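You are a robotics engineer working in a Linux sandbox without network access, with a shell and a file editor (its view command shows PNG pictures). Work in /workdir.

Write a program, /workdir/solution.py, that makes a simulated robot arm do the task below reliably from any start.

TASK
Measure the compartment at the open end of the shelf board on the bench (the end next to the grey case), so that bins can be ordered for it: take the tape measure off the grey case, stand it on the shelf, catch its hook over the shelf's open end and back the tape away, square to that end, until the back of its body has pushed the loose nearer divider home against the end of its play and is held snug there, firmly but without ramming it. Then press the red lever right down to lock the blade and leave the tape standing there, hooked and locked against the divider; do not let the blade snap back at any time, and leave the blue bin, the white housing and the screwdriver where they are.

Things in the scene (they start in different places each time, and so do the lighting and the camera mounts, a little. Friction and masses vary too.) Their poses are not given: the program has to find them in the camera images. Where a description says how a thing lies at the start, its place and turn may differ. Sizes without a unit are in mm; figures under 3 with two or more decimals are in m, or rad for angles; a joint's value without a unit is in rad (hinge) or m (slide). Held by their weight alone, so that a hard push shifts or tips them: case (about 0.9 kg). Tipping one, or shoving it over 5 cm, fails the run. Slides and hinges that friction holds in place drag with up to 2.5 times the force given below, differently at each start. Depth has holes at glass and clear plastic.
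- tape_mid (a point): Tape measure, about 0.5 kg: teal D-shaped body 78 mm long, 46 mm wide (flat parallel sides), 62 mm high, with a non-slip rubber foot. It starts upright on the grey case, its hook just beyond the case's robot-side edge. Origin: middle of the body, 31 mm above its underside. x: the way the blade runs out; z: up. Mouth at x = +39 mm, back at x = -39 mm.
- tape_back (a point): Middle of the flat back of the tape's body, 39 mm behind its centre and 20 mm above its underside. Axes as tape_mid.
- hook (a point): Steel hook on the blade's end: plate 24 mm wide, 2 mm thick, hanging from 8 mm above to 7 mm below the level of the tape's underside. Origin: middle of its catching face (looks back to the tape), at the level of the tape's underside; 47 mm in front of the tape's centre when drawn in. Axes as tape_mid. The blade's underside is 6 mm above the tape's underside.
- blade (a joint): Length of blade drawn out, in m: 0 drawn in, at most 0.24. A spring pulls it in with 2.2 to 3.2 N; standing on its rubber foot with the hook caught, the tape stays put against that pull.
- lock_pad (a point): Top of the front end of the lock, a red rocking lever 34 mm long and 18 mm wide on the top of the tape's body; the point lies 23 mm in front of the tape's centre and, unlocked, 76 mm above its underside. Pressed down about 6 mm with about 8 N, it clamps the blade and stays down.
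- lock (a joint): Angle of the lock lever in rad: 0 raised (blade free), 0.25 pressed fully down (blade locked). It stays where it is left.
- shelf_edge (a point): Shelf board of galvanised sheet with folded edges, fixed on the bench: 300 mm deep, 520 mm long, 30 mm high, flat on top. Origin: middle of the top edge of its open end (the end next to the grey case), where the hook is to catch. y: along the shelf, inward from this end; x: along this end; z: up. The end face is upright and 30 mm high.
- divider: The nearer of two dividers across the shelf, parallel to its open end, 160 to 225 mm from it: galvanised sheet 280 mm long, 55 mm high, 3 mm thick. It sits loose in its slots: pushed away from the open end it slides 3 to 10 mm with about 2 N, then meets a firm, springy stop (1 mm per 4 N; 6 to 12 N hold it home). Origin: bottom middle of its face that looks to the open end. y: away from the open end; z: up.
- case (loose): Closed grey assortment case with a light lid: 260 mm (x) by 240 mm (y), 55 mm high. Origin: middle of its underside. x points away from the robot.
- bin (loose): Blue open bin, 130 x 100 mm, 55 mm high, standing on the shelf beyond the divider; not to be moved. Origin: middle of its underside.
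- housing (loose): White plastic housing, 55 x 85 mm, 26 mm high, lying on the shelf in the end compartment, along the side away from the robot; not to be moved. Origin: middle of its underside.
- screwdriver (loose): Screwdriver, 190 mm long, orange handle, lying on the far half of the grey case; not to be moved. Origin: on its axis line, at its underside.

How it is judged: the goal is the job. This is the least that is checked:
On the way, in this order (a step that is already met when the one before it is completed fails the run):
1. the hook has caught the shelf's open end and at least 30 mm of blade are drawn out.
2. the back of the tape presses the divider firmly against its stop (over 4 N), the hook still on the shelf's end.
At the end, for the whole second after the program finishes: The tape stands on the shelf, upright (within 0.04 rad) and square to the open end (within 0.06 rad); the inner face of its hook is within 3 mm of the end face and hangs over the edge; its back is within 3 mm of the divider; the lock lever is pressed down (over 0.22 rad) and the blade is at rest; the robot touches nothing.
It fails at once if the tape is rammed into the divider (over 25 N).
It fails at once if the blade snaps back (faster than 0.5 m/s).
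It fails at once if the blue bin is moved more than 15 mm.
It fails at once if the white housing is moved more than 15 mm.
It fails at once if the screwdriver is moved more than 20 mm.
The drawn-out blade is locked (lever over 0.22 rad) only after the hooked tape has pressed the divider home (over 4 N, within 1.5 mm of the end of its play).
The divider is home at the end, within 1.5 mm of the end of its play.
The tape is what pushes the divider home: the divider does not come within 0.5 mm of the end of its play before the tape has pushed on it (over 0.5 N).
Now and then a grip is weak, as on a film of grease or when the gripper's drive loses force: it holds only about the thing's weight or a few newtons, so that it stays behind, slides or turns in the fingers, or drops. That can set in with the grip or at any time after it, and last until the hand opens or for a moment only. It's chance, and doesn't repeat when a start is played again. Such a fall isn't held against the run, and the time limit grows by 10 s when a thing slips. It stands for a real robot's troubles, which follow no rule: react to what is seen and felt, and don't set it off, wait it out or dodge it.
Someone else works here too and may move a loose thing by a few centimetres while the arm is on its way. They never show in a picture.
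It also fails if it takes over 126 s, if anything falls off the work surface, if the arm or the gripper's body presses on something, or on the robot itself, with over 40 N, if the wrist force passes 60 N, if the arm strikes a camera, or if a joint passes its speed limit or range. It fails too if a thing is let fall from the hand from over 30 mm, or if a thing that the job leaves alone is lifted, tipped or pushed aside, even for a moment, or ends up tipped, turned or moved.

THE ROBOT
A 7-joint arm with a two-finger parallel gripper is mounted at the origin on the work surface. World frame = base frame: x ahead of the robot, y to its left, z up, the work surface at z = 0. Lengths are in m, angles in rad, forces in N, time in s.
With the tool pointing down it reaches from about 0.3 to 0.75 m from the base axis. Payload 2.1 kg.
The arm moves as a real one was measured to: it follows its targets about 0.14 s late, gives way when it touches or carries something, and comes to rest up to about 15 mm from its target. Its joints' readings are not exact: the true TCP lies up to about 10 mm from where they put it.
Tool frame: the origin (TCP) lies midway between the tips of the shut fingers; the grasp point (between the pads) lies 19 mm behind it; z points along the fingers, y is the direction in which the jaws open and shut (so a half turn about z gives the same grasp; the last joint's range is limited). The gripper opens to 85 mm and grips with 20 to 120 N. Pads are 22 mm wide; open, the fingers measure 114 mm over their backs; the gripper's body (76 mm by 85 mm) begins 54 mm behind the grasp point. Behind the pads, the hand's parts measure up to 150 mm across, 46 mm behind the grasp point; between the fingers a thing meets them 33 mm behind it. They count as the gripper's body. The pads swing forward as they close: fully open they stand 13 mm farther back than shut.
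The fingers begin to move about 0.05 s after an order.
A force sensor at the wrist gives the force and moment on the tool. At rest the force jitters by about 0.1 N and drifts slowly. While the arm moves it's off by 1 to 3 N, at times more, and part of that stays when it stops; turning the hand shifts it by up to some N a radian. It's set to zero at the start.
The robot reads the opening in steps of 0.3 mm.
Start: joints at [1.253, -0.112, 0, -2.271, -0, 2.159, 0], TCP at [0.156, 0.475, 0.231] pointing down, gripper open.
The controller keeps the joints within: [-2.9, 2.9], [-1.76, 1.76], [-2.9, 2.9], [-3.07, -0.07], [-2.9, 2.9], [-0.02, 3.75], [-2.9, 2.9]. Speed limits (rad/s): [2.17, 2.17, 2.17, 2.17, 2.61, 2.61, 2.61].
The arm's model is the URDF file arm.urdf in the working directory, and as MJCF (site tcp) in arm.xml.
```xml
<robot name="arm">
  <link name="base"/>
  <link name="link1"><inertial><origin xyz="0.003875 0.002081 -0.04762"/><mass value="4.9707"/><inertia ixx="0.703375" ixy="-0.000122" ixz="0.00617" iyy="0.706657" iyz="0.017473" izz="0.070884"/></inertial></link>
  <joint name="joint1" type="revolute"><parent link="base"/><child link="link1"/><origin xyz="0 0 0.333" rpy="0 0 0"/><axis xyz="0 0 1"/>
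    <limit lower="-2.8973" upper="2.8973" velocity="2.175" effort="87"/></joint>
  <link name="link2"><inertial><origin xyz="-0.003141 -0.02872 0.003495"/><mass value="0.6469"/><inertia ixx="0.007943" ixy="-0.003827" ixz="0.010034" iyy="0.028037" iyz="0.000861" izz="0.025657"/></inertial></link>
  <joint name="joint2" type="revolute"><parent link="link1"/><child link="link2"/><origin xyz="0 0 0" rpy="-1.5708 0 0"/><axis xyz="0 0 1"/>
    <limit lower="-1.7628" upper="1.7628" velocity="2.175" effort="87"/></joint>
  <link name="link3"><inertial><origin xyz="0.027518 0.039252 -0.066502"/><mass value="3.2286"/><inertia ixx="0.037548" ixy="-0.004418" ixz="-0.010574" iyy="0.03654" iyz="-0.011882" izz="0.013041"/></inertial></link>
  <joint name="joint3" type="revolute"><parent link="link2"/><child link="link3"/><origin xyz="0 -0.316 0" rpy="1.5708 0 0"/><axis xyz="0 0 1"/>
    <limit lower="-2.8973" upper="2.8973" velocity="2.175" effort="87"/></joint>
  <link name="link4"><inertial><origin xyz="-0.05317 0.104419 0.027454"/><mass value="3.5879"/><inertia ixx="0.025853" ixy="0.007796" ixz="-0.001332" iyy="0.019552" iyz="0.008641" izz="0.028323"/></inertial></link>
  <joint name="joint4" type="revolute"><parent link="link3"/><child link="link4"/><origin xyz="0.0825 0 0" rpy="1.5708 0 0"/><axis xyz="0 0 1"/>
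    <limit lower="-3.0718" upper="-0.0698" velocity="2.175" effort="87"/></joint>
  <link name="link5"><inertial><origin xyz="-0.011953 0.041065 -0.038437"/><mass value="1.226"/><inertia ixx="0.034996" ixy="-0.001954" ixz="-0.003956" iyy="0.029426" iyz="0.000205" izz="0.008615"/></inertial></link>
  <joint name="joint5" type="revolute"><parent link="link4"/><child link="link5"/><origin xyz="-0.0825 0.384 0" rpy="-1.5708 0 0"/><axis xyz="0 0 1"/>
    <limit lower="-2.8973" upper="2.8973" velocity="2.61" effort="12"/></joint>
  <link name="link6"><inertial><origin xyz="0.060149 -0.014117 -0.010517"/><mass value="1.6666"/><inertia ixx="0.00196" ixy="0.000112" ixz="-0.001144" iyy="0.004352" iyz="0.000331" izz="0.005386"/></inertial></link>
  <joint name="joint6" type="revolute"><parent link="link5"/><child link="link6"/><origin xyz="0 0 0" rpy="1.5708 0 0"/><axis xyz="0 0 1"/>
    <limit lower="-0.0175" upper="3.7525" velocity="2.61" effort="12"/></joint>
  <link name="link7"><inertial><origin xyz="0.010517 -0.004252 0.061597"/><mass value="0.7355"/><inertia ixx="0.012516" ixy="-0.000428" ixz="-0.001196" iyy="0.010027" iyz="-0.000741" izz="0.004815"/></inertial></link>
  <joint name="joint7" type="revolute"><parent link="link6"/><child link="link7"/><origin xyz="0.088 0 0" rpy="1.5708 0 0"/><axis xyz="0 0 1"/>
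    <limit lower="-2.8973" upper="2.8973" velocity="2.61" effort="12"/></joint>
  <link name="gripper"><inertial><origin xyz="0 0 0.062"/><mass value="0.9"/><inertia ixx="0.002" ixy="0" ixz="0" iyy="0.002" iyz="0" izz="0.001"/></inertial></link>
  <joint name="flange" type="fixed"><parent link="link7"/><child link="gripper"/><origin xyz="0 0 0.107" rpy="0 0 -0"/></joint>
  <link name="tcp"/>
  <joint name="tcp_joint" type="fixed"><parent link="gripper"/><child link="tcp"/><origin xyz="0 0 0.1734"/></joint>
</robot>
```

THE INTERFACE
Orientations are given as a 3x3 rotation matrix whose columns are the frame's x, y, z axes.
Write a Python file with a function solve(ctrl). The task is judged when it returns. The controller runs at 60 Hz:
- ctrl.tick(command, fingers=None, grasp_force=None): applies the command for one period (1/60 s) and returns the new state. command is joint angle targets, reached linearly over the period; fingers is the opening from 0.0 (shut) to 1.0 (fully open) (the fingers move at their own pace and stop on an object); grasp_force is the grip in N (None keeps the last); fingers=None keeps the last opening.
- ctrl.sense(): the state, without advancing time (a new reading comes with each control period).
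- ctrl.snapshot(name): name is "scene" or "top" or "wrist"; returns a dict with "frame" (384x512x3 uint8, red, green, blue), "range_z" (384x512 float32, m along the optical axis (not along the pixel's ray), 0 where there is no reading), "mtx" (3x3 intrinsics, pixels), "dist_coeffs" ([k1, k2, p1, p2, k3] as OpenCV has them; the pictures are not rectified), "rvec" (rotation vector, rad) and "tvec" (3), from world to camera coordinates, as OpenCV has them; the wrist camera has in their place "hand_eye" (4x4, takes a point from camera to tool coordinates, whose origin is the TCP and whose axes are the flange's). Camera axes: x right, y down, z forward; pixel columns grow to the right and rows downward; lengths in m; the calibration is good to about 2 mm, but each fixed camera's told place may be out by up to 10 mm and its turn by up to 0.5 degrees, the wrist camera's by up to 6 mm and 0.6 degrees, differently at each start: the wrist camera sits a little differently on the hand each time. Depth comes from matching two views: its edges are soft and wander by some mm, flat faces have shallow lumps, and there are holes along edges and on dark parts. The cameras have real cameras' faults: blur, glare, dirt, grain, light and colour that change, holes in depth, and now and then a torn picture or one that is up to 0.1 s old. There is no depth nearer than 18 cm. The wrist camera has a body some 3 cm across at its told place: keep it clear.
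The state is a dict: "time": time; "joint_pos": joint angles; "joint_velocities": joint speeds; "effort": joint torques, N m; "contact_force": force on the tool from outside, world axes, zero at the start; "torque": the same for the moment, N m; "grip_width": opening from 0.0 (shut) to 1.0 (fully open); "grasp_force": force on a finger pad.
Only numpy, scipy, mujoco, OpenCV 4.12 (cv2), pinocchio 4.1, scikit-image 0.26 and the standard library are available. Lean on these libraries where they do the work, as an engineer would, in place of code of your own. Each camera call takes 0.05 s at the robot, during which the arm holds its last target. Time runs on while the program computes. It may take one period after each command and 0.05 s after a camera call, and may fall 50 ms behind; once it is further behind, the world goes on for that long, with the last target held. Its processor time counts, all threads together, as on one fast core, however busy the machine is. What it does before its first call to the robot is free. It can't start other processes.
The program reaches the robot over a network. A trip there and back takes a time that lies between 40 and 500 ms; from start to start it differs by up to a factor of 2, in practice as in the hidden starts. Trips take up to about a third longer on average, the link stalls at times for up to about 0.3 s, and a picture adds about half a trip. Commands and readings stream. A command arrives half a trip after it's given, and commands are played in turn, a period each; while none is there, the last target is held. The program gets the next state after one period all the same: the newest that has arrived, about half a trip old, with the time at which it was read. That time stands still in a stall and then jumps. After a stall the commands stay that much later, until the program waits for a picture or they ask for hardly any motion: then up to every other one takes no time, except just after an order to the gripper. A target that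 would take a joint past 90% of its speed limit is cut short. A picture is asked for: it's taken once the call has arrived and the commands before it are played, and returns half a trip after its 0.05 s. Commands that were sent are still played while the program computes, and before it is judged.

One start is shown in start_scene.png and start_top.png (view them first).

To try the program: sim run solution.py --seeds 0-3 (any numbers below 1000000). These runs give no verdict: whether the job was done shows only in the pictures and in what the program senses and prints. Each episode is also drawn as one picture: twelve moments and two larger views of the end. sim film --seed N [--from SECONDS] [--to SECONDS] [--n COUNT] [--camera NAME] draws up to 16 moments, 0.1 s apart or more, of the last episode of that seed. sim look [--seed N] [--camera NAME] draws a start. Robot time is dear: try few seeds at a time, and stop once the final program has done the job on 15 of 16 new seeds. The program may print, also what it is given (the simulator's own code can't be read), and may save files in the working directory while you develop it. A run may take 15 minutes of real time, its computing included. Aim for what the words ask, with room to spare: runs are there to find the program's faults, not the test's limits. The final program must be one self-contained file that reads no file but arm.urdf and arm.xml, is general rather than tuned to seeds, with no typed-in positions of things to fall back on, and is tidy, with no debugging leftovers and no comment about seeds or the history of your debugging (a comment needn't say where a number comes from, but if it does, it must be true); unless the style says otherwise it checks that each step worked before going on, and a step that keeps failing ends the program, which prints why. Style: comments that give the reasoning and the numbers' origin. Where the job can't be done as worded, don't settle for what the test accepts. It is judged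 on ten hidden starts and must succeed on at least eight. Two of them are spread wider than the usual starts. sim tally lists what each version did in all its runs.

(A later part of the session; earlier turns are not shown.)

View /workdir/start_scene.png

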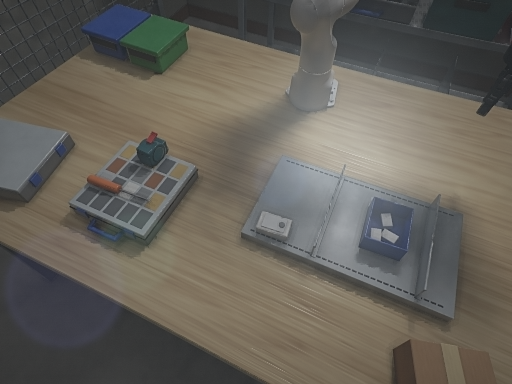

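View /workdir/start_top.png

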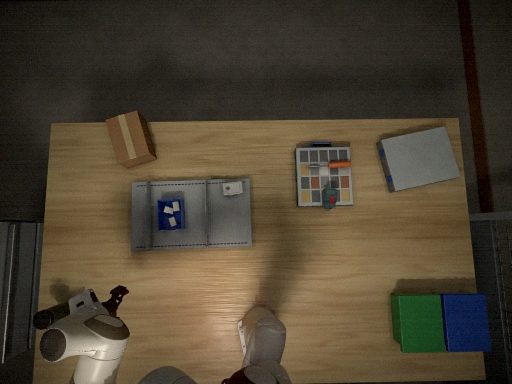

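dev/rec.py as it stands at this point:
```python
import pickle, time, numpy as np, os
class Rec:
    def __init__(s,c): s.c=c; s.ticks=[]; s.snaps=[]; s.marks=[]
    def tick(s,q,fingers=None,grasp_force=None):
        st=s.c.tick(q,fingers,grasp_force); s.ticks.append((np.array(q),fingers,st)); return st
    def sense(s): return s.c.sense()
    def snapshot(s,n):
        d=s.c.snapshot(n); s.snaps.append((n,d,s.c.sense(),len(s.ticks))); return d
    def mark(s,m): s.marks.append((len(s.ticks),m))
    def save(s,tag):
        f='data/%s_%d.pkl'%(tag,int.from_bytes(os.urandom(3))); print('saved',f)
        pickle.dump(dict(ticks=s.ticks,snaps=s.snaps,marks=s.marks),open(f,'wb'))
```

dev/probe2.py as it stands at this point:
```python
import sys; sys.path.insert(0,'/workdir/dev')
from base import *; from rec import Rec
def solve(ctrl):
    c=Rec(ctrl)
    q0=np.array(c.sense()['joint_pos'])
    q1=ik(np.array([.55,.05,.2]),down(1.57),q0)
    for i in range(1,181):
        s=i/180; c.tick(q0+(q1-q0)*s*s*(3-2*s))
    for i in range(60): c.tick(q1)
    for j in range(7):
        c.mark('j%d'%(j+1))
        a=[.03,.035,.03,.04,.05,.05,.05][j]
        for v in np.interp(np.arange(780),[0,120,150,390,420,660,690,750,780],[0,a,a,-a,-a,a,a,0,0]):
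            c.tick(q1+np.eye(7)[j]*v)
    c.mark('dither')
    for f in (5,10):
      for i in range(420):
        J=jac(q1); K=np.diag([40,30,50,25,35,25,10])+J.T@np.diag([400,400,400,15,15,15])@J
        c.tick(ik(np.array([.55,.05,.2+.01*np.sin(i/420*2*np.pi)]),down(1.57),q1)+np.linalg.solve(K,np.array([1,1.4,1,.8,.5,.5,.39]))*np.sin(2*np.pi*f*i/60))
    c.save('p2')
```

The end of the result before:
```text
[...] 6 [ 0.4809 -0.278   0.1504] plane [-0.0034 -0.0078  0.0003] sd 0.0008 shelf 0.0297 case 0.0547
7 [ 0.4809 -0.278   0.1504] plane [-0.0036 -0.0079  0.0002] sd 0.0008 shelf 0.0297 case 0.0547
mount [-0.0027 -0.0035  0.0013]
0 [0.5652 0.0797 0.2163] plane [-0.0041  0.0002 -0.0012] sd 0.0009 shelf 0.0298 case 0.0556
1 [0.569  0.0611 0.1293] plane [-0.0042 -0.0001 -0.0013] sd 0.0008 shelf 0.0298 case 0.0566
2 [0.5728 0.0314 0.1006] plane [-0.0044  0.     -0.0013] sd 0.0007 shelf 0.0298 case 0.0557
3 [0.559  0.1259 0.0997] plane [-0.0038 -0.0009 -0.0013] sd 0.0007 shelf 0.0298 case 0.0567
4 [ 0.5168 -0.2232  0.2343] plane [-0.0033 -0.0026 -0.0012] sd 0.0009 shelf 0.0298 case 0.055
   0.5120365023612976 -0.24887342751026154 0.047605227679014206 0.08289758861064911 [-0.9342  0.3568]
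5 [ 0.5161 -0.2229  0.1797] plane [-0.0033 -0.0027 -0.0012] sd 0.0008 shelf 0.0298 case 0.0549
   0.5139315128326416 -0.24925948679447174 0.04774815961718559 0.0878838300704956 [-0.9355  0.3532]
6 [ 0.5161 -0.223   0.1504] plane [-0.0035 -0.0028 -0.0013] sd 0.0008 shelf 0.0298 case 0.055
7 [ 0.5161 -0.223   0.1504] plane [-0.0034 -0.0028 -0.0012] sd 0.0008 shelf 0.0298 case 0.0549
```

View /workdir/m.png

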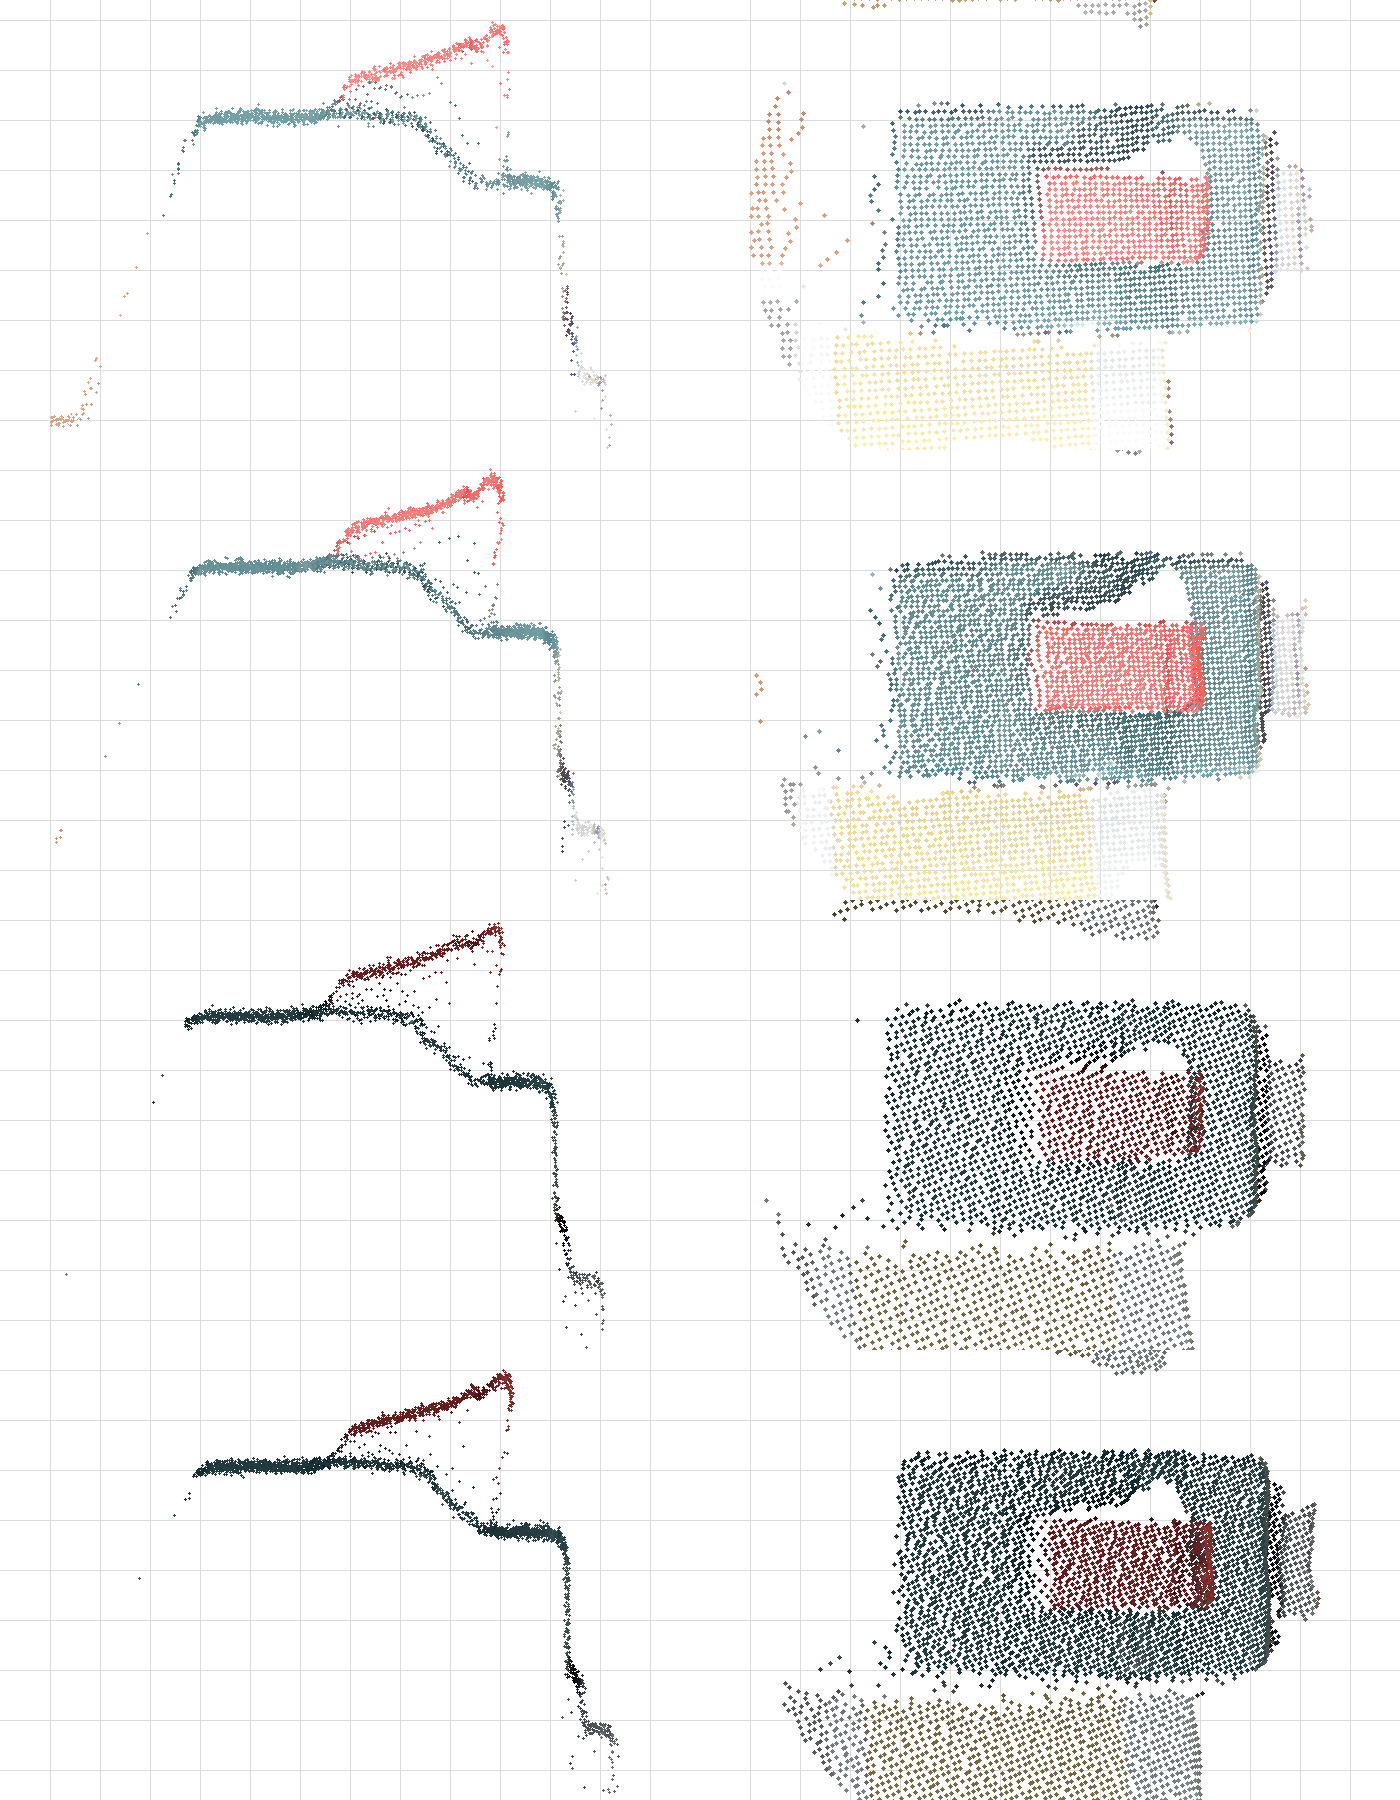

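```bash
cd /workdir; cat > solution.py <<'E'
"""Hook a tape measure over the shelf's open end, back it against the divider and lock it."""
from collections import deque
from dataclasses import dataclass

import cv2
import mujoco
import numpy as np
from scipy import ndimage
from scipy.optimize import least_squares
from scipy.spatial.transform import Rotation

DT = 1 / 60
UP = np.array([0.0, 0.0, 1.0])

SHELF_HEIGHT, SHELF_DEPTH, SHELF_LENGTH = 0.030, 0.300, 0.520
CASE_HEIGHT = 0.055
TAPE_BACK, TAPE_HALF_WIDTH, HOOK_FACE = 0.039, 0.023, 0.047
TAPE_WEIGHT = 4.9
JAW_SPAN = 0.085
TAPE_PROFILE = 1e-3 * np.array([(-39, 0), (-39, 46), (-32.5, 60.5), (12, 61), (23, 47.5), (39, 47.5), (39, 0)])
LEVER_MIDDLE = np.array([0.012, 0.0, 0.072])
LEVER_PAD = np.array([0.023, 0.0, 0.076])
TOOL_ON_TAPE = np.diag([-1.0, 1.0, -1.0])
GRASP_HEIGHT = 0.030
VIEW_HEIGHT = 0.130
GRIP_FORCE = 100.0
NOSE_DOWN = 0.012
FOOT_LOAD = 1.2
SET_DOWN = 0.031
HOME_FORCE = 9.0
LOCK_FORCE = 24.0


class Retry(Exception):
    """A step went wrong in a way that letting go, looking and gripping again can mend."""


class Failure(Exception):
    """The job cannot go on."""


def unit(v):
    return v / np.linalg.norm(v)


def turn(rotvec):
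    return Rotation.from_rotvec(rotvec).as_matrix()


def upright(heading):
    x = unit(np.array([heading[0], heading[1], 0.0]))
    return np.column_stack([x, np.cross(UP, x), UP])


def ease(s):
    return s ** 3 * (10 - 15 * s + 6 * s * s)


# ---------------------------------------------------------------- arm

class Kinematics:
    def __init__(self):
        self.model = mujoco.MjModel.from_xml_path("arm.xml")
        self.data = mujoco.MjData(self.model)

    def pose(self, q):
        self.data.qpos[:] = q
        mujoco.mj_kinematics(self.model, self.data)
        return self.data.site_xpos[0].copy(), self.data.site_xmat[0].reshape(3, 3).copy()

    def jacobian(self, q, point):
        """Jacobian of a point given in tool coordinates."""
        p, R = self.pose(q)
        mujoco.mj_comPos(self.model, self.data)
        J = np.zeros((6, 7))
        mujoco.mj_jac(self.model, self.data, J[:3], J[3:], p + R @ point, self.model.site_bodyid[0])
        return J

    def joint_step(self, q, twist, free):
        weights = np.array([1, 1, 1, 0.05, 0.05, 0.05])
        J = weights[:, None] * self.jacobian(q, np.zeros(3)) * free
        return np.linalg.solve(J.T @ J + 1e-8 * np.eye(7), J.T @ (weights * twist))

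    def solve(self, q, p, R, free):
        for _ in range(20):
            p0, R0 = self.pose(q)
            step = self.joint_step(q, np.r_[p - p0, Rotation.from_matrix(R @ R0.T).as_rotvec()], free)
            q = q + np.clip(step, -0.2, 0.2)
            if np.abs(step).max() < 1e-5:
                break
        return q


class Arm:
    JOINT_STIFFNESS = np.diag([40.0, 30, 50, 25, 35, 25, 10])
    FLANGE_STIFFNESS = np.diag([400.0, 400, 400, 15, 15, 15])
    FLANGE = np.array([0.0, 0.0, -0.1734])
    FRICTION_MIDDLE = np.array([0.19, -1.39, 0.10, 0.59, 0.0, 0.0, 0.07])
    FRICTION_HALF = np.array([0.90, 1.42, 0.76, 0.82, 1.07, 0.49, 0.385])
    ALL_BUT_ELBOW = np.array([1, 1, 0, 1, 1, 1, 1])
    KEEP_TILT = np.array([1, 1, 0, 1, 0, 1, 1])

    def __init__(self, ctrl, kinematics):
        self.ctrl, self.kin = ctrl, kinematics
        self.state = ctrl.sense()
        self.q = np.array(self.state["joint_pos"], float)
        self.p, self.R = self.kin.pose(self.q)
        self.free = self.ALL_BUT_ELBOW
        self.lean = np.zeros(7)
        self.lift = 0.0
        self.push = np.zeros(3)
        self.push_point = np.zeros(3)
        self.fingers = 1.0
        self.trip = 0.5
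        self.history = deque([self.state], maxlen=30)

    def pose(self):
        return self.kin.pose(self.state["joint_pos"])

    def force(self, samples=8):
        return np.mean([s["contact_force"] for s in list(self.history)[-samples:]], axis=0)

    def gap(self):
        return self.state["grip_width"] * JAW_SPAN

    def stiffness(self):
        J = self.kin.jacobian(self.q, self.FLANGE)
        return self.JOINT_STIFFNESS + J.T @ self.FLANGE_STIFFNESS @ J

    def tick(self, p=None, R=None, heading=None):
        if p is not None:
            self.p, self.R = p, self.R if R is None else R
            q = self.kin.solve(self.q, self.p, self.R, self.free)
            motion = q - self.q if heading is None else self.kin.joint_step(q, np.r_[heading, 0, 0, 0], self.free)
            self.lean = np.clip(self.lean + np.clip(motion / 4e-4, -0.3, 0.3), -1, 1)
            self.q = q
        torque = (self.FRICTION_MIDDLE + self.FRICTION_HALF * self.lean
                  + self.kin.jacobian(self.q, np.zeros(3))[:3].T @ (self.lift * UP)
                  + self.kin.jacobian(self.q, self.push_point)[:3].T @ self.push)
        target = self.q + np.linalg.solve(self.stiffness(), torque)
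        state = self.ctrl.tick(target, self.fingers, GRIP_FORCE)
        if state["time"] > self.state["time"]:
            self.history.append(state)
        self.state = state

    def hold(self, seconds):
        for _ in range(round(seconds / DT)):
            self.tick()

    def rest(self):
        until = self.state["time"] + self.trip + 0.3
        while self.state["time"] < until + 1.5:
            self.tick()
            recent = [s["joint_pos"] for s in list(self.history)[-8:]]
            if self.state["time"] > until and np.ptp(recent, axis=0).max() < 4e-4:
                break

    def adopt_pose(self):
        self.q = np.array(self.state["joint_pos"], float)
        self.p, self.R = self.kin.pose(self.q)
        self.lean[:] = 0

    def load(self, lift, push=(0, 0, 0), seconds=0.3):
        steps = round(seconds / DT)
        for a, b in zip(np.linspace(self.lift, lift, steps), np.linspace(self.push, push, steps)):
            self.lift, self.push = a, b
            self.tick()

    def move(self, p, R=None, speed=0.2, stop=None, via=None):
        p0, R0 = self.p, self.R
        via = (p0 + p) / 2 if via is None else via
        spin = Rotation.from_matrix((R0 if R is None else R) @ R0.T).as_rotvec()
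        length = np.linalg.norm(via - p0) + np.linalg.norm(p - via)
        seconds = max(length / speed, np.linalg.norm(spin) / 0.7, 0.3 + 2.2 * np.sqrt(length))
        for s in ease(np.linspace(0, 1, round(seconds / DT) + 1)[1:]):
            self.tick((1 - s) ** 2 * p0 + 2 * s * (1 - s) * via + s * s * p, turn(s * spin) @ R0)
            if stop and stop():
                return False
        return True

    def advance(self, direction, distance, speed, zero, stop):
        v = self.kin.joint_step(self.q, np.r_[direction, 0, 0, 0], self.free)
        k = v @ self.stiffness() @ v
        felt = self.push @ direction
        start, lead = self.p + direction * felt / k, 0.0
        while lead < distance:
            step = DT * speed * min(1.0, 0.25 + min(lead, distance - lead) / 0.005)
            lead += step
            reaction = -(self.force() - zero) @ direction
            felt += 0.15 * (max(reaction, 0.0) - felt)
            self.push = felt * direction
            self.tick(start + (lead - felt / k) * direction, heading=step * direction)
            if stop(reaction):
                return False
        return True

    def grip(self, opening):
        self.fingers = opening
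        until = self.state["time"] + self.trip + 0.3
        while self.state["time"] < until + 2.0:
            self.tick()
            if self.state["time"] > until and np.ptp([s["grip_width"] for s in list(self.history)[-8:]]) < 0.005:
                break

    def snapshot(self, camera):
        before = self.ctrl.sense()["time"]
        picture = self.ctrl.snapshot(camera)
        self.state = self.ctrl.sense()
        self.history.append(self.state)
        self.trip += 0.3 * (np.clip((self.state["time"] - before - 0.05) / 1.5, 0.05, 0.7) - self.trip)
        return picture


# ---------------------------------------------------------------- vision

WOOD = np.array([1.22, 1.02, 0.76])


class View:
    """One picture as points in the world, levelled on the bench, with white-balanced colours."""

    def __init__(self, picture, R, origin, pivot):
        depth = picture["range_z"]
        self.mtx = picture["mtx"]
        rows, cols = np.indices(depth.shape, dtype=np.float32)
        pixels = np.dstack([cols, rows])
        if np.any(picture["dist_coeffs"]):
            rays = cv2.undistortPoints(pixels.reshape(-1, 1, 2), self.mtx, picture["dist_coeffs"])
        else:
            rays = (pixels - self.mtx[:2, 2]) / self.mtx.diagonal()[:2]
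        local = np.dstack([rays.reshape(pixels.shape) * depth[..., None], depth])
        self.valid = depth > 0

        sample = local[::4, ::4] @ R.T + origin
        usable = self.valid[::4, ::4] & (np.linalg.norm(sample[..., :2] - origin[:2], axis=-1) < 0.8)
        height = sample[..., 2]
        height = height - np.percentile(height[usable & (np.abs(height) < 0.045)], 15)
        for band in (0.012, 0.007, 0.005):
            bench = usable & (np.abs(height) < band)
            design = np.dstack([sample[..., :2] - pivot[:2], np.ones(height.shape)])
            plane = np.linalg.lstsq(design[bench], sample[bench][:, 2], rcond=None)[0]
            height = sample[..., 2] - design @ plane
        self.level = turn([-plane[1], plane[0], 0.0])
        self.bench = plane[2]
        self.R, self.origin = self.level @ R, self.level @ (origin - pivot) + pivot
        self.points = local @ self.R.T + self.origin
        self.height = np.where(self.valid, self.points[..., 2] - self.bench, -1.0)

        rgb = cv2.GaussianBlur(picture["frame"].astype(np.float32), (0, 0), 1.0)
        wood = np.median(rgb[::4, ::4][bench], axis=0)
        self.rgb = rgb * (WOOD / wood).astype(np.float32)
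        r, g, b = np.moveaxis(self.rgb, -1, 0)
        total = r + g + b + 0.15
        self.teal = (np.minimum(g, b) - r) / total - np.maximum(b - 1.25 * g, 0) / total
        self.red = (r - g) / total - 2 * np.maximum(g - b, 0) / total

    def project(self, points):
        local = (points - self.origin) @ self.R
        return (local / local[..., 2:] @ self.mtx.T)[..., :2]

    def on_plane(self, pixel, z):
        ray = self.R @ np.linalg.solve(self.mtx, np.r_[pixel, 1.0])
        return self.origin + ray * (z - self.origin[2]) / ray[2]


def largest_patch(mask):
    labels, count = ndimage.label(mask)
    return labels == 1 + np.argmax(np.bincount(labels.ravel())[1:]) if count else mask


def find_mount_offset(picture):
    hand_eye, mtx = picture["hand_eye"], picture["mtx"]

    def project(points, offset):
        local = (points - hand_eye[:3, 3] - offset[..., None, :]) @ hand_eye[:3, :3]
        return (local / local[..., 2:] @ mtx.T)[..., :2]

    edges = 1e-3 * np.array([[(-11, 49.4, -15), (-11, 43.9, -15)], [(-8, 42.9, -13), (8, 42.9, -13)],
                             [(11, 42.9, -17), (11, 42.9, -34)]])
    points, normals = [], []
    for side in (1, -1):
        for a, b in edges * [1, side, 1]:
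            along = unit(np.diff(project(np.array([a, b]), np.zeros(3)), axis=0)[0])
            points += list(np.linspace(a, b, 8))
            normals += [side * np.array([along[1], -along[0]])] * 8
    grey = cv2.GaussianBlur(picture["frame"].astype(np.float32).mean(axis=2), (0, 0), 1.0)
    gradient = np.gradient(grey)[::-1]
    offset = np.zeros(3)
    for reach, count in ((0.009, 19), (0.001, 9)):
        steps = np.linspace(-reach, reach, count)
        grid = offset + np.stack(np.meshgrid(steps, steps, steps), axis=-1).reshape(-1, 3)
        u, v = np.moveaxis(project(np.array(points), grid), -1, 0)
        contrast = sum(ndimage.map_coordinates(g, [v, u], order=1) * n
                       for g, n in zip(gradient, np.transpose(normals))).mean(axis=1)
        offset = grid[np.argmax(contrast)]
    return offset if contrast.max() > 5 and np.abs(offset).max() < 0.009 else None


@dataclass
class Shelf:
    edge: np.ndarray
    inward: np.ndarray

    @property
    def across(self):
        return np.cross(self.inward, UP)

    def coords(self, points):
        return (points - self.edge) @ self.inward, (points - self.edge) @ self.across


def find_layout(view):
    x, y, _ = np.moveaxis(view.points, -1, 0)
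    reach = (x > 0.2) & (np.hypot(x, y) < 0.95)
    board = reach & (np.abs(view.height - SHELF_HEIGHT) < 0.012)
    board &= largest_patch(ndimage.binary_opening(ndimage.binary_closing(board, iterations=3), iterations=3))
    if board.sum() < 1000:
        return None
    corners = cv2.boxPoints(cv2.minAreaRect(view.points[board][:, :2].astype(np.float32)))
    short, long = sorted([corners[1] - corners[0], corners[2] - corners[1]], key=np.linalg.norm)
    if abs(np.linalg.norm(short) - SHELF_DEPTH) > 0.06 or abs(np.linalg.norm(long) - SHELF_LENGTH) > 0.08:
        return None
    centre = np.r_[corners.mean(axis=0), SHELF_HEIGHT]
    tall = (view.height > CASE_HEIGHT + 0.03) & (view.height < CASE_HEIGHT + 0.09)
    score = ndimage.gaussian_filter((reach & tall & (np.hypot(x, y) < 0.8)) * np.clip(view.teal, 0, 0.1), 3)
    if score.max() < 0.02:
        return None
    tape = np.median(view.points[tall & (score > score.max() / 2)], axis=0)
    inward = np.r_[unit(long), 0.0]
    inward *= np.sign(inward @ (centre - tape))
    return Shelf(centre - inward * np.linalg.norm(long) / 2, inward), np.r_[tape[:2], CASE_HEIGHT]


def find_shelf(view, guess):
    s, t = guess.coords(view.points)
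    top = (np.abs(view.height - SHELF_HEIGHT) < 0.004) & (s > -0.04) & (s < 0.12) & (np.abs(t) < 0.2)
    top = ndimage.binary_opening(ndimage.binary_closing(top, iterations=2), iterations=3) & top
    strips = np.arange(-0.12, 0.12, 0.005)
    front = np.array([(a + 0.0025, s[m].min()) for a in strips if (m := top & (t >= a) & (t < a + 0.005)).any()])
    if len(front) < 25:
        return None
    near = np.ones(len(front), bool)
    for band in (0.006, 0.003, 0.002):
        dt, ds, t0, s0 = cv2.fitLine(front[near].astype(np.float32), cv2.DIST_L1, 0, 1e-5, 1e-4).ravel()
        near = np.abs(front[:, 1] - s0 - (front[:, 0] - t0) * ds / dt) < band
        if near.sum() < 20:
            return None
    slope, shift = np.polyfit(*front[near].T, 1)
    shelf = Shelf(guess.edge + shift * guess.inward, unit(guess.inward - slope * guess.across))
    s, t = shelf.coords(view.points[top])
    low, high = np.percentile(t[(s > 0.003) & (s < 0.03)], [0.5, 99.5])
    if abs(high - low - SHELF_DEPTH) < 0.015:
        shelf.edge = shelf.edge + (low + high) / 2 * shelf.across
    shelf.edge[2] = view.bench + SHELF_HEIGHT
    return shelf


def find_divider(view, shelf):
    s, t = shelf.coords(view.points)
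    above = view.height - SHELF_HEIGHT
    face = s[(above > 0.012) & (above < 0.042) & (np.abs(t) < 0.05) & (s > 0.14) & (s < 0.26)]
    if len(face) < 60:
        return None
    return np.median(face[face < np.percentile(face, 10) + 0.008])


def find_lane(view, shelf, length):
    s, t = shelf.coords(view.points)
    above = view.height - SHELF_HEIGHT
    things = (above > 0.012) & (above < 0.035) & (s > 0.005) & (s < length - 0.015) & (np.abs(t) < SHELF_DEPTH / 2)
    taken = t[ndimage.binary_opening(things, iterations=3)]
    for lane in sorted(np.arange(-0.08, 0.081, 0.005), key=abs):
        if not np.any(np.abs(taken - lane) < TAPE_HALF_WIDTH + 0.03):
            return lane
    return None


@dataclass
class Tape:
    p: np.ndarray
    R: np.ndarray
    flat: bool
    lever_height: float


def profile_distance_map():
    inside = np.zeros((800, 800), np.uint8)
    cv2.fillPoly(inside, [np.round(TAPE_PROFILE * 4000 + 400).astype(np.int32)], 1)
    return (ndimage.distance_transform_edt(1 - inside) - ndimage.distance_transform_edt(inside)) / 4000


PROFILE_DISTANCE = profile_distance_map()


def distance_to_body(local):
    x, y, z = local.T
    d = np.array([ndimage.map_coordinates(PROFILE_DISTANCE, [z * 4000 + 400, x * 4000 + 400], order=1, mode="nearest"),
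                  np.abs(y) - TAPE_HALF_WIDTH])
    return np.linalg.norm(np.maximum(d, 0), axis=0) + np.minimum(d.max(axis=0), 0)


def find_tape(view):
    raised = (view.height > 0.012) & (view.height < 0.16)
    body = largest_patch(ndimage.binary_opening(raised & (view.teal > 0.06), iterations=2))
    if body.sum() < 250:
        return None
    centre = np.median(view.points[body], axis=0)
    nearby = raised & (np.linalg.norm(view.points - centre, axis=-1) < 0.055)
    body = view.points[nearby & (view.teal > 0.06)]
    lever = view.points[largest_patch(nearby & (view.red > 0.12))]
    if len(lever) < 40:
        return None
    body = body[::max(1, len(body) // 500)]
    lever_middle = lever.mean(axis=0)

    def misfit(x):
        R = turn(x[3:])
        return np.r_[distance_to_body((body - x[:3]) @ R),
                     ((lever_middle - x[:3]) @ R - LEVER_MIDDLE) * [0.3, 5, 0.3]]

    corners = cv2.boxPoints(cv2.minAreaRect(body[:, :2].astype(np.float32)))
    axis = max([corners[1] - corners[0], corners[2] - corners[1]], key=np.linalg.norm)
    fits = []
    for R in (upright(axis), upright(-axis)):
        start = np.r_[lever_middle - R @ LEVER_MIDDLE, Rotation.from_matrix(R).as_rotvec()]
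        fits.append(least_squares(misfit, start, loss="soft_l1", f_scale=0.001, x_scale=[1, 1, 1, 25, 25, 25],
                                  max_nfev=30))
    fit = min(fits, key=lambda f: f.cost)
    if np.median(np.abs(fit.fun)) > 0.0012:
        return None
    p, R = fit.x[:3], turn(fit.x[3:])
    local = (lever - p) @ R
    lever_height = np.median(local[local[:, 0] > 0.018][:, 2]) if np.any(local[:, 0] > 0.018) else np.nan
    tilt = np.arccos(R[2, 2])
    print("   tape", p.round(4), Rotation.from_matrix(R).as_euler("ZYX").round(3), np.median(np.abs(fit.fun)).round(5), local.mean(0).round(4), lever_height.round(4))
    if tilt < 0.045:
        top = p + R[:, 2] * 0.055
        p, R = top - UP * 0.055, upright(R[:, 0])
    return Tape(p, R, tilt < 0.045, lever_height)


def find_lever(view, near):
    rows, cols = np.indices(view.red.shape)
    window = np.hypot(cols - near[0], rows - near[1]) < 60
    patch = largest_patch(window & (view.red > 0.12))
    if patch.sum() < 300:
        return None
    patch = ndimage.binary_fill_holes(largest_patch(window & (view.red > 0.4 * np.median(view.red[patch]))))
    return np.array([cols[patch].mean(), rows[patch].mean()])


# ---------------------------------------------------------------- the job

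@dataclass
class Grip:
    p: np.ndarray
    R: np.ndarray
    lever: np.ndarray
    flat: bool


class Job:
    def __init__(self, ctrl):
        kinematics = Kinematics()
        self.arm = Arm(ctrl, kinematics)
        self.mount = np.zeros(3)
        self.weight = TAPE_WEIGHT

    def say(self, text):
        print(f"{self.arm.state['time']:6.1f} s  {text}")
        getattr(self.arm.ctrl, "mark", lambda m: 0)(text)

    def look(self, pause=0.45):
        self.arm.hold(pause)
        picture = self.arm.snapshot("wrist")
        p, R = self.arm.pose()
        print("   err", ((p - self.arm.p) * 1e3).round(1), Rotation.from_matrix(R @ self.arm.R.T).as_rotvec().round(4))
        hand_eye = picture["hand_eye"]
        return View(picture, R @ hand_eye[:3, :3], p + R @ (hand_eye[:3, 3] + self.mount), p)

    def find(self, what, finder):
        for attempt in range(3):
            self.view = self.look(0.45 if attempt == 0 else 0.05)
            if (found := finder(self.view)) is not None:
                return found
        raise Failure(f"cannot make out {what}")

    def survey(self):
        arm = self.arm
        for camera in ("top", "scene", "top", "scene"):
            picture = arm.snapshot(camera)
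            R = turn(picture["rvec"]).T
            origin = -R @ picture["tvec"]
            if layout := find_layout(View(picture, R, origin, origin)):
                break
        else:
            raise Failure("cannot find the shelf and the tape in the fixed cameras")
        self.shelf, position = layout
        self.tape = Tape(position, upright(-self.shelf.across * np.sign(self.shelf.across @ position)), True, np.nan)
        for _ in range(3):
            if (mount := find_mount_offset(arm.snapshot("wrist"))) is not None:
                break
        else:
            raise Failure("cannot make out the finger pads")
        self.mount = mount
        arm.move(self.shelf.edge + 0.12 * self.shelf.inward + 0.17 * UP, upright(-self.shelf.inward) @ TOOL_ON_TAPE, 0.3)

        def measure(view):
            shelf = find_shelf(view, self.shelf)
            length = shelf and find_divider(view, shelf)
            lane = length and find_lane(view, shelf, length)
            return None if lane is None else (shelf, length, lane)

        self.shelf, self.length, self.lane = self.find("the shelf's end compartment", measure)
        self.say(f"shelf {self.shelf} divider {self.length:.4f} lane {self.lane:.3f} mount {self.mount}")

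    def inspect(self):
        arm = self.arm
        for _ in range(4):
            arm.move(self.tape.p + VIEW_HEIGHT * UP, upright(self.tape.R[:, 0]) @ TOOL_ON_TAPE, 0.3)
            self.tape = self.find("the tape", find_tape)
            if np.linalg.norm((self.tape.p - arm.p)[:2]) < 0.015 and self.tape.R[:, 0] @ -arm.R[:, 0] > np.cos(0.2):
                return
        raise Retry("the tape keeps moving")

    def grasp(self):
        arm, tape = self.arm, self.tape
        R = tape.R @ TOOL_ON_TAPE
        goal = tape.p + GRASP_HEIGHT * tape.R[:, 2]
        arm.move(goal + 0.055 * tape.R[:, 2], R)
        self.zero = arm.force(20)
        if not arm.move(goal, speed=0.04, stop=lambda: (arm.force() - self.zero)[2] > 5):
            raise Retry("the fingers met something on the way down")
        view = self.look()
        expected = tape.p + tape.R @ LEVER_MIDDLE
        lever = find_lever(view, view.project(expected))
        if lever is None:
            raise Retry("the tape is no longer between the fingers")
        off = view.on_plane(lever, expected[2]) - expected
        self.say(f"at grasp {off.round(4)}")
        if np.linalg.norm(off) > 0.006:
            raise Retry("the tape has been moved")
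        self.zero = arm.force(20)
        arm.fingers = 0.0
        arm.lean[:] = 0
        view = self.look(0.9)
        lever = find_lever(view, lever)
        self.say(f"gripped {arm.gap():.4f} {arm.state['grasp_force']:.1f} {lever}")
        if abs(arm.gap() - 2 * TAPE_HALF_WIDTH) > 0.004 or lever is None:
            raise Retry("the jaws did not shut on the tape's sides")
        p, R = arm.pose()
        R = view.level @ R
        offset, heading = (tape.p - p) @ R, tape.R[:, 0] @ R
        self.grip = Grip(offset * [1, 0, 1], turn([0, np.arctan2(heading[2], -heading[0]), 0]) @ TOOL_ON_TAPE,
                         lever, tape.flat)
        self.view = view
        arm.adopt_pose()

    def tool_for(self, p, R):
        R_tool = R @ self.grip.R.T
        return p - R_tool @ self.grip.p, self.view.level.T @ R_tool

    def held_position(self):
        p, R = self.arm.pose()
        return p + self.view.level @ R @ self.grip.p

    def shifted(self):
        for pause in (0.45, 0.05):
            self.view = self.look(pause)
            lever = find_lever(self.view, self.grip.lever)
            self.say(f"lever {None if lever is None else (lever - self.grip.lever).round(2)} {self.arm.state['grasp_force']:.1f}")
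            if lever is not None and np.linalg.norm(lever - self.grip.lever) < 1.5:
                return False
        return True

    def carried(self, samples=12):
        return (self.zero - self.arm.force(samples))[2]

    def working_attitude(self):
        return upright(-self.shelf.inward) @ turn([0, NOSE_DOWN, 0])

    def carry(self):
        arm = self.arm
        spot = self.shelf.edge + SET_DOWN * self.shelf.inward + self.lane * self.shelf.across
        height = max(self.tape.p[2], CASE_HEIGHT) + 0.02
        arm.load(self.weight)
        arm.move(arm.p + (height - self.tape.p[2]) * UP, speed=0.05)
        arm.rest()
        self.say(f"lifted {self.carried():.2f}")
        if self.carried() < 0.6 * TAPE_WEIGHT:
            raise Retry("the tape did not come up with the hand")
        self.weight = self.carried()
        arm.load(self.weight, seconds=0.1)
        p, R = self.tool_for(np.r_[spot[:2], height], self.working_attitude())
        via = (arm.p + p) / 2
        forward = upright(self.tape.R[:, 0])[:, 0]
        via += forward * max(0.0, (arm.p - via) @ forward)
        if not arm.move(p, R, 0.15, lambda: self.carried() < 0.3 * self.weight, via):
            raise Retry("the tape slipped on the way")
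        shifted = self.shifted()
        if self.carried() < 0.6 * self.weight:
            raise Retry("the tape slipped on the way")
        self.shelf = find_shelf(self.view, self.shelf) or self.shelf
        self.say(f"shelf {self.shelf}")
        self.zero = arm.force(12) + self.weight * UP
        spot = self.shelf.edge + SET_DOWN * self.shelf.inward + self.lane * self.shelf.across
        arm.adopt_pose()
        arm.move(*self.tool_for(spot + (0.03 if shifted else 0.006) * UP, self.working_attitude()), 0.04,
                 lambda: self.carried() < self.weight - 3)
        self.touch_down()
        miss = (self.held_position() - spot)
        self.say(f"touched {miss.round(4)} {self.carried():.2f}")
        if shifted or not self.grip.flat or abs(miss[2]) > 0.004:
            raise Retry("the tape does not sit true in the fingers")

    def touch_down(self):
        arm = self.arm
        arm.push_point = self.grip.p
        if arm.advance(-UP, 0.04, 0.005, self.zero - self.weight * UP, lambda f: f > 1.5):
            raise Retry("found nothing to stand the tape on")
        arm.rest()
        arm.adopt_pose()
        arm.load(self.weight - FOOT_LOAD)

    def draw(self):
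        arm, shelf = self.arm, self.shelf
        arm.free = arm.KEEP_TILT
        arm.push_point = self.grip.p + self.grip.R @ [0, 0, 0.01]
        goal = self.length - TAPE_BACK - 0.006
        for stop_at in (min(HOOK_FACE + 0.04, goal), goal):
            s = shelf.coords(self.held_position())[0]
            arm.advance(shelf.inward, stop_at - s, 0.025, self.zero, lambda f: f > 12)
            if self.shifted():
                raise Retry("the tape slipped while the blade was drawn")
            self.say(f"drawn {np.round(shelf.coords(self.held_position()), 4)} {(arm.force() - self.zero).round(2)}")
        drag = arm.push @ shelf.inward
        s = shelf.coords(self.held_position())[0]
        if arm.advance(shelf.inward, 0.06, 0.005, self.zero, lambda f: f > drag + HOME_FORCE - 2.8 * (arm.trip + 0.25)):
            raise Retry("the divider's stop was not felt")
        if self.shifted():
            raise Retry("the tape slipped against the divider")
        self.say(f"home {np.round(shelf.coords(self.held_position()), 4)} {(arm.force() - self.zero).round(2)} drag {drag:.2f}")

    def let_go(self):
        arm = self.arm
        arm.rest()
        arm.adopt_pose()
        arm.load(-2.0 if arm.lift else 0.0, arm.push, 0.4)
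        arm.load(arm.lift, seconds=0.7)
        arm.fingers = 1.0
        arm.load(0.0, seconds=0.2)
        arm.grip(1.0)
        arm.free = arm.ALL_BUT_ELBOW
        arm.adopt_pose()
        self.say("let go")
        arm.move(arm.p - 0.06 * arm.R[:, 2], speed=0.08)

    def lock(self):
        arm = self.arm
        pad = self.tape.p + self.tape.R @ LEVER_PAD
        arm.fingers = 0.0
        arm.move(pad + 0.03 * UP, self.tape.R @ TOOL_ON_TAPE)
        arm.grip(0.0)
        zero = arm.force(20)
        arm.move(pad + 0.007 * UP, speed=0.04)
        arm.push_point = np.zeros(3)
        self.say("press")
        arm.advance(-UP, 0.07, 0.012, zero, lambda f: f > LOCK_FORCE - 7 * (arm.trip + 0.25))
        arm.rest()
        self.say(f"pressed {(arm.pose()[0] - pad).round(4)} {(arm.force() - zero).round(2)}")
        arm.adopt_pose()
        arm.load(0.0, seconds=0.8)
        arm.move(arm.p + 0.02 * UP, speed=0.04)
        arm.fingers = 1.0
        self.inspect()

    def run(self):
        self.survey()
        for _ in range(3):
            try:
                self.inspect()
                self.grasp()
                self.carry()
                self.draw()
                self.tape = Tape(self.held_position(), upright(-self.shelf.inward), True, np.nan)
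                self.let_go()
                break
            except Retry as trouble:
                self.say(str(trouble))
                self.let_go()
                return
        self.inspect()
        self.say(f"stands {np.round(self.shelf.coords(self.tape.p), 4)}")
        self.lock()
        self.say(f"stands {np.round(self.shelf.coords(self.tape.p), 4)}")


def solve(ctrl):
    try:
        Job(ctrl).run()
    except Failure as reason:
        print(f"Stopped: {reason}")
E
cat > dev/run.py <<'E'
import sys,traceback; sys.path.insert(0,'/workdir/dev'); sys.path.insert(0,'/workdir')
from rec import Rec
import solution
def solve(ctrl):
    c=Rec(ctrl)
    try: solution.solve(c)
    except Exception: print(traceback.format_exc())
    c.save('r')
E
cat > dev/t1.py <<'E'
import sys,pickle,glob,time; sys.path.insert(0,'.')
from solution import *
kin=Kinematics(); rows=[]
def mk(n,s,st,mount=np.zeros(3)):
    if n!='wrist':
        R=turn(s['rvec']).T; o=-R@s['tvec']; return View(s,R,o,o)
    p,R=kin.pose(st['joint_pos']); he=s['hand_eye']; return View(s,R@he[:3,:3],p+R@(he[:3,3]+mount),p)
if __name__=='__main__':
  for f in glob.glob('data/p1*'):
    d=pickle.load(open(f,'rb')); S=d['snaps']
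    for i in (1,0):
        t0=time.time(); v=mk(*S[i][:3]); L=find_layout(v); print(L,time.time()-t0)
    t0=time.time(); m=find_mount_offset(S[2][1]); print(m,time.time()-t0)
    for i in range(2,6):
        t0=time.time(); v=mk(*S[i][:3],m); t1=time.time(); sh=find_shelf(v,L[0]); dv=find_divider(v,sh); print(sh,dv,find_lane(v,sh,.16),t1-t0,time.time()-t1)
    for i in (6,7,8):
        v=mk(*S[i][:3],m); t0=time.time(); find_tape(v); print(time.time()-t0)
    rows.append(np.hstack([np.clip(v.rgb[...,::-1]*150,0,255),np.dstack([v.teal*1200,(v.teal>.06)*80,v.red*600]).clip(0,255)]))
  cv2.imwrite('m.png',np.vstack(rows))
E
python dev/t1.py
```

View /workdir/m.png

```text
(Shelf(edge=array([ 0.5897088, -0.1197273,  0.03     ], dtype=float32), inward=array([0.14831814, 0.9889397 , 0.        ], dtype=float32)), array([ 0.48877233, -0.28390561,  0.055     ])) 0.07445621490478516
(Shelf(edge=array([ 0.60974103, -0.11251992,  0.03      ], dtype=float32), inward=array([0.16189371, 0.98680824, 0.        ], dtype=float32)), array([ 0.48712653, -0.27913958,  0.055     ])) 0.05347752571105957
[-0.00375  0.00225  0.0045 ] 0.07285451889038086
Shelf(edge=array([ 0.59877662, -0.11510365,  0.02718249]), inward=array([0.14501325, 0.98942971, 0.        ])) 0.21350022342382452 6.938893903907228e-17 0.02073812484741211 0.04500579833984375
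Shelf(edge=array([ 0.59843064, -0.11546776,  0.02696513]), inward=array([0.14526313, 0.98939306, 0.        ])) None 6.938893903907228e-17 0.022378921508789062 0.04423952102661133
Shelf(edge=array([ 0.59750138, -0.11616812,  0.02687166]), inward=array([0.14400096, 0.98957755, 0.        ])) None 6.938893903907228e-17 0.01997852325439453 0.04100179672241211
Shelf(edge=array([ 0.59902716, -0.11620946,  0.0268209 ]), inward=array([0.14507882, 0.9894201 , 0.        ])) 0.21453192788099013 6.938893903907228e-17 0.01441192626953125 0.03146624565124512
0.003939390182495117
0.003977060317993164
0.01308131217956543
(Shelf(edge=array([ 0.5768257, -0.020413 ,  0.03     ], dtype=float32), inward=array([-0.13360943,  0.99103403, -0.        ], dtype=float32)), array([ 0.53645174, -0.2356387 ,  0.055     ])) 0.05579400062561035
(Shelf(edge=array([ 0.5817013 , -0.01232043,  0.03      ], dtype=float32), inward=array([-0.13702215,  0.99056804, -0.        ], dtype=float32)), array([ 0.52506799, -0.23110303,  0.055     ])) 0.03785276412963867
[-0.0035  -0.00375  0.0015 ] 0.06334233283996582
Shelf(edge=array([ 0.58222036, -0.02111899,  0.02863848]), inward=array([-0.13625718,  0.9906735 , -0.        ])) 0.1850318796300324 6.938893903907228e-17 0.014700651168823242 0.032270193099975586
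Shelf(edge=array([ 0.58163993, -0.02138487,  0.02856402]), inward=array([-0.13468611,  0.99088831, -0.        ])) 0.18545275222624558 6.938893903907228e-17 0.015003204345703125 0.030943632125854492
Shelf(edge=array([ 0.58113766, -0.02217277,  0.02852717]), inward=array([-0.13367147,  0.9910257 , -0.        ])) None 6.938893903907228e-17 0.015308380126953125 0.0355067253112793
Shelf(edge=array([ 0.58244667, -0.02251771,  0.02852701]), inward=array([-0.13542151,  0.99078808, -0.        ])) 0.18634752886911235 6.938893903907228e-17 0.014406442642211914 0.03379368782043457
   tape [ 0.5105 -0.2499  0.0536] [ 2.764e+00  1.000e-03 -7.000e-03] 0.00068 [ 0.0137 -0.0009  0.0718] 0.0755
0.0478057861328125
   tape [ 0.5103 -0.2494  0.0536] [ 2.741e+00  1.000e-03 -4.000e-03] 0.00067 [ 0.0143 -0.0001  0.0723] 0.0757
0.0440518856048584
Traceback (most recent call last):
  File "/workdir/dev/t1.py", line 17, in <module>
    v=mk(*S[i][:3],m); t0=time.time(); find_tape(v); print(time.time()-t0)
                                       ~~~~~~~~~^^^
  File "/workdir/solution.py", line 435, in find_tape
    print("   tape", p.round(4), Rotation.from_matrix(R).as_euler("ZYX").round(3), np.median(np.abs(fit.fun)).round(5), local.mean(0).round(4), lever_height.round(4))
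                                                                                                                                                ^^^^^^^^^^^^^^^^^^
AttributeError: 'float' object has no attribute 'round'
```

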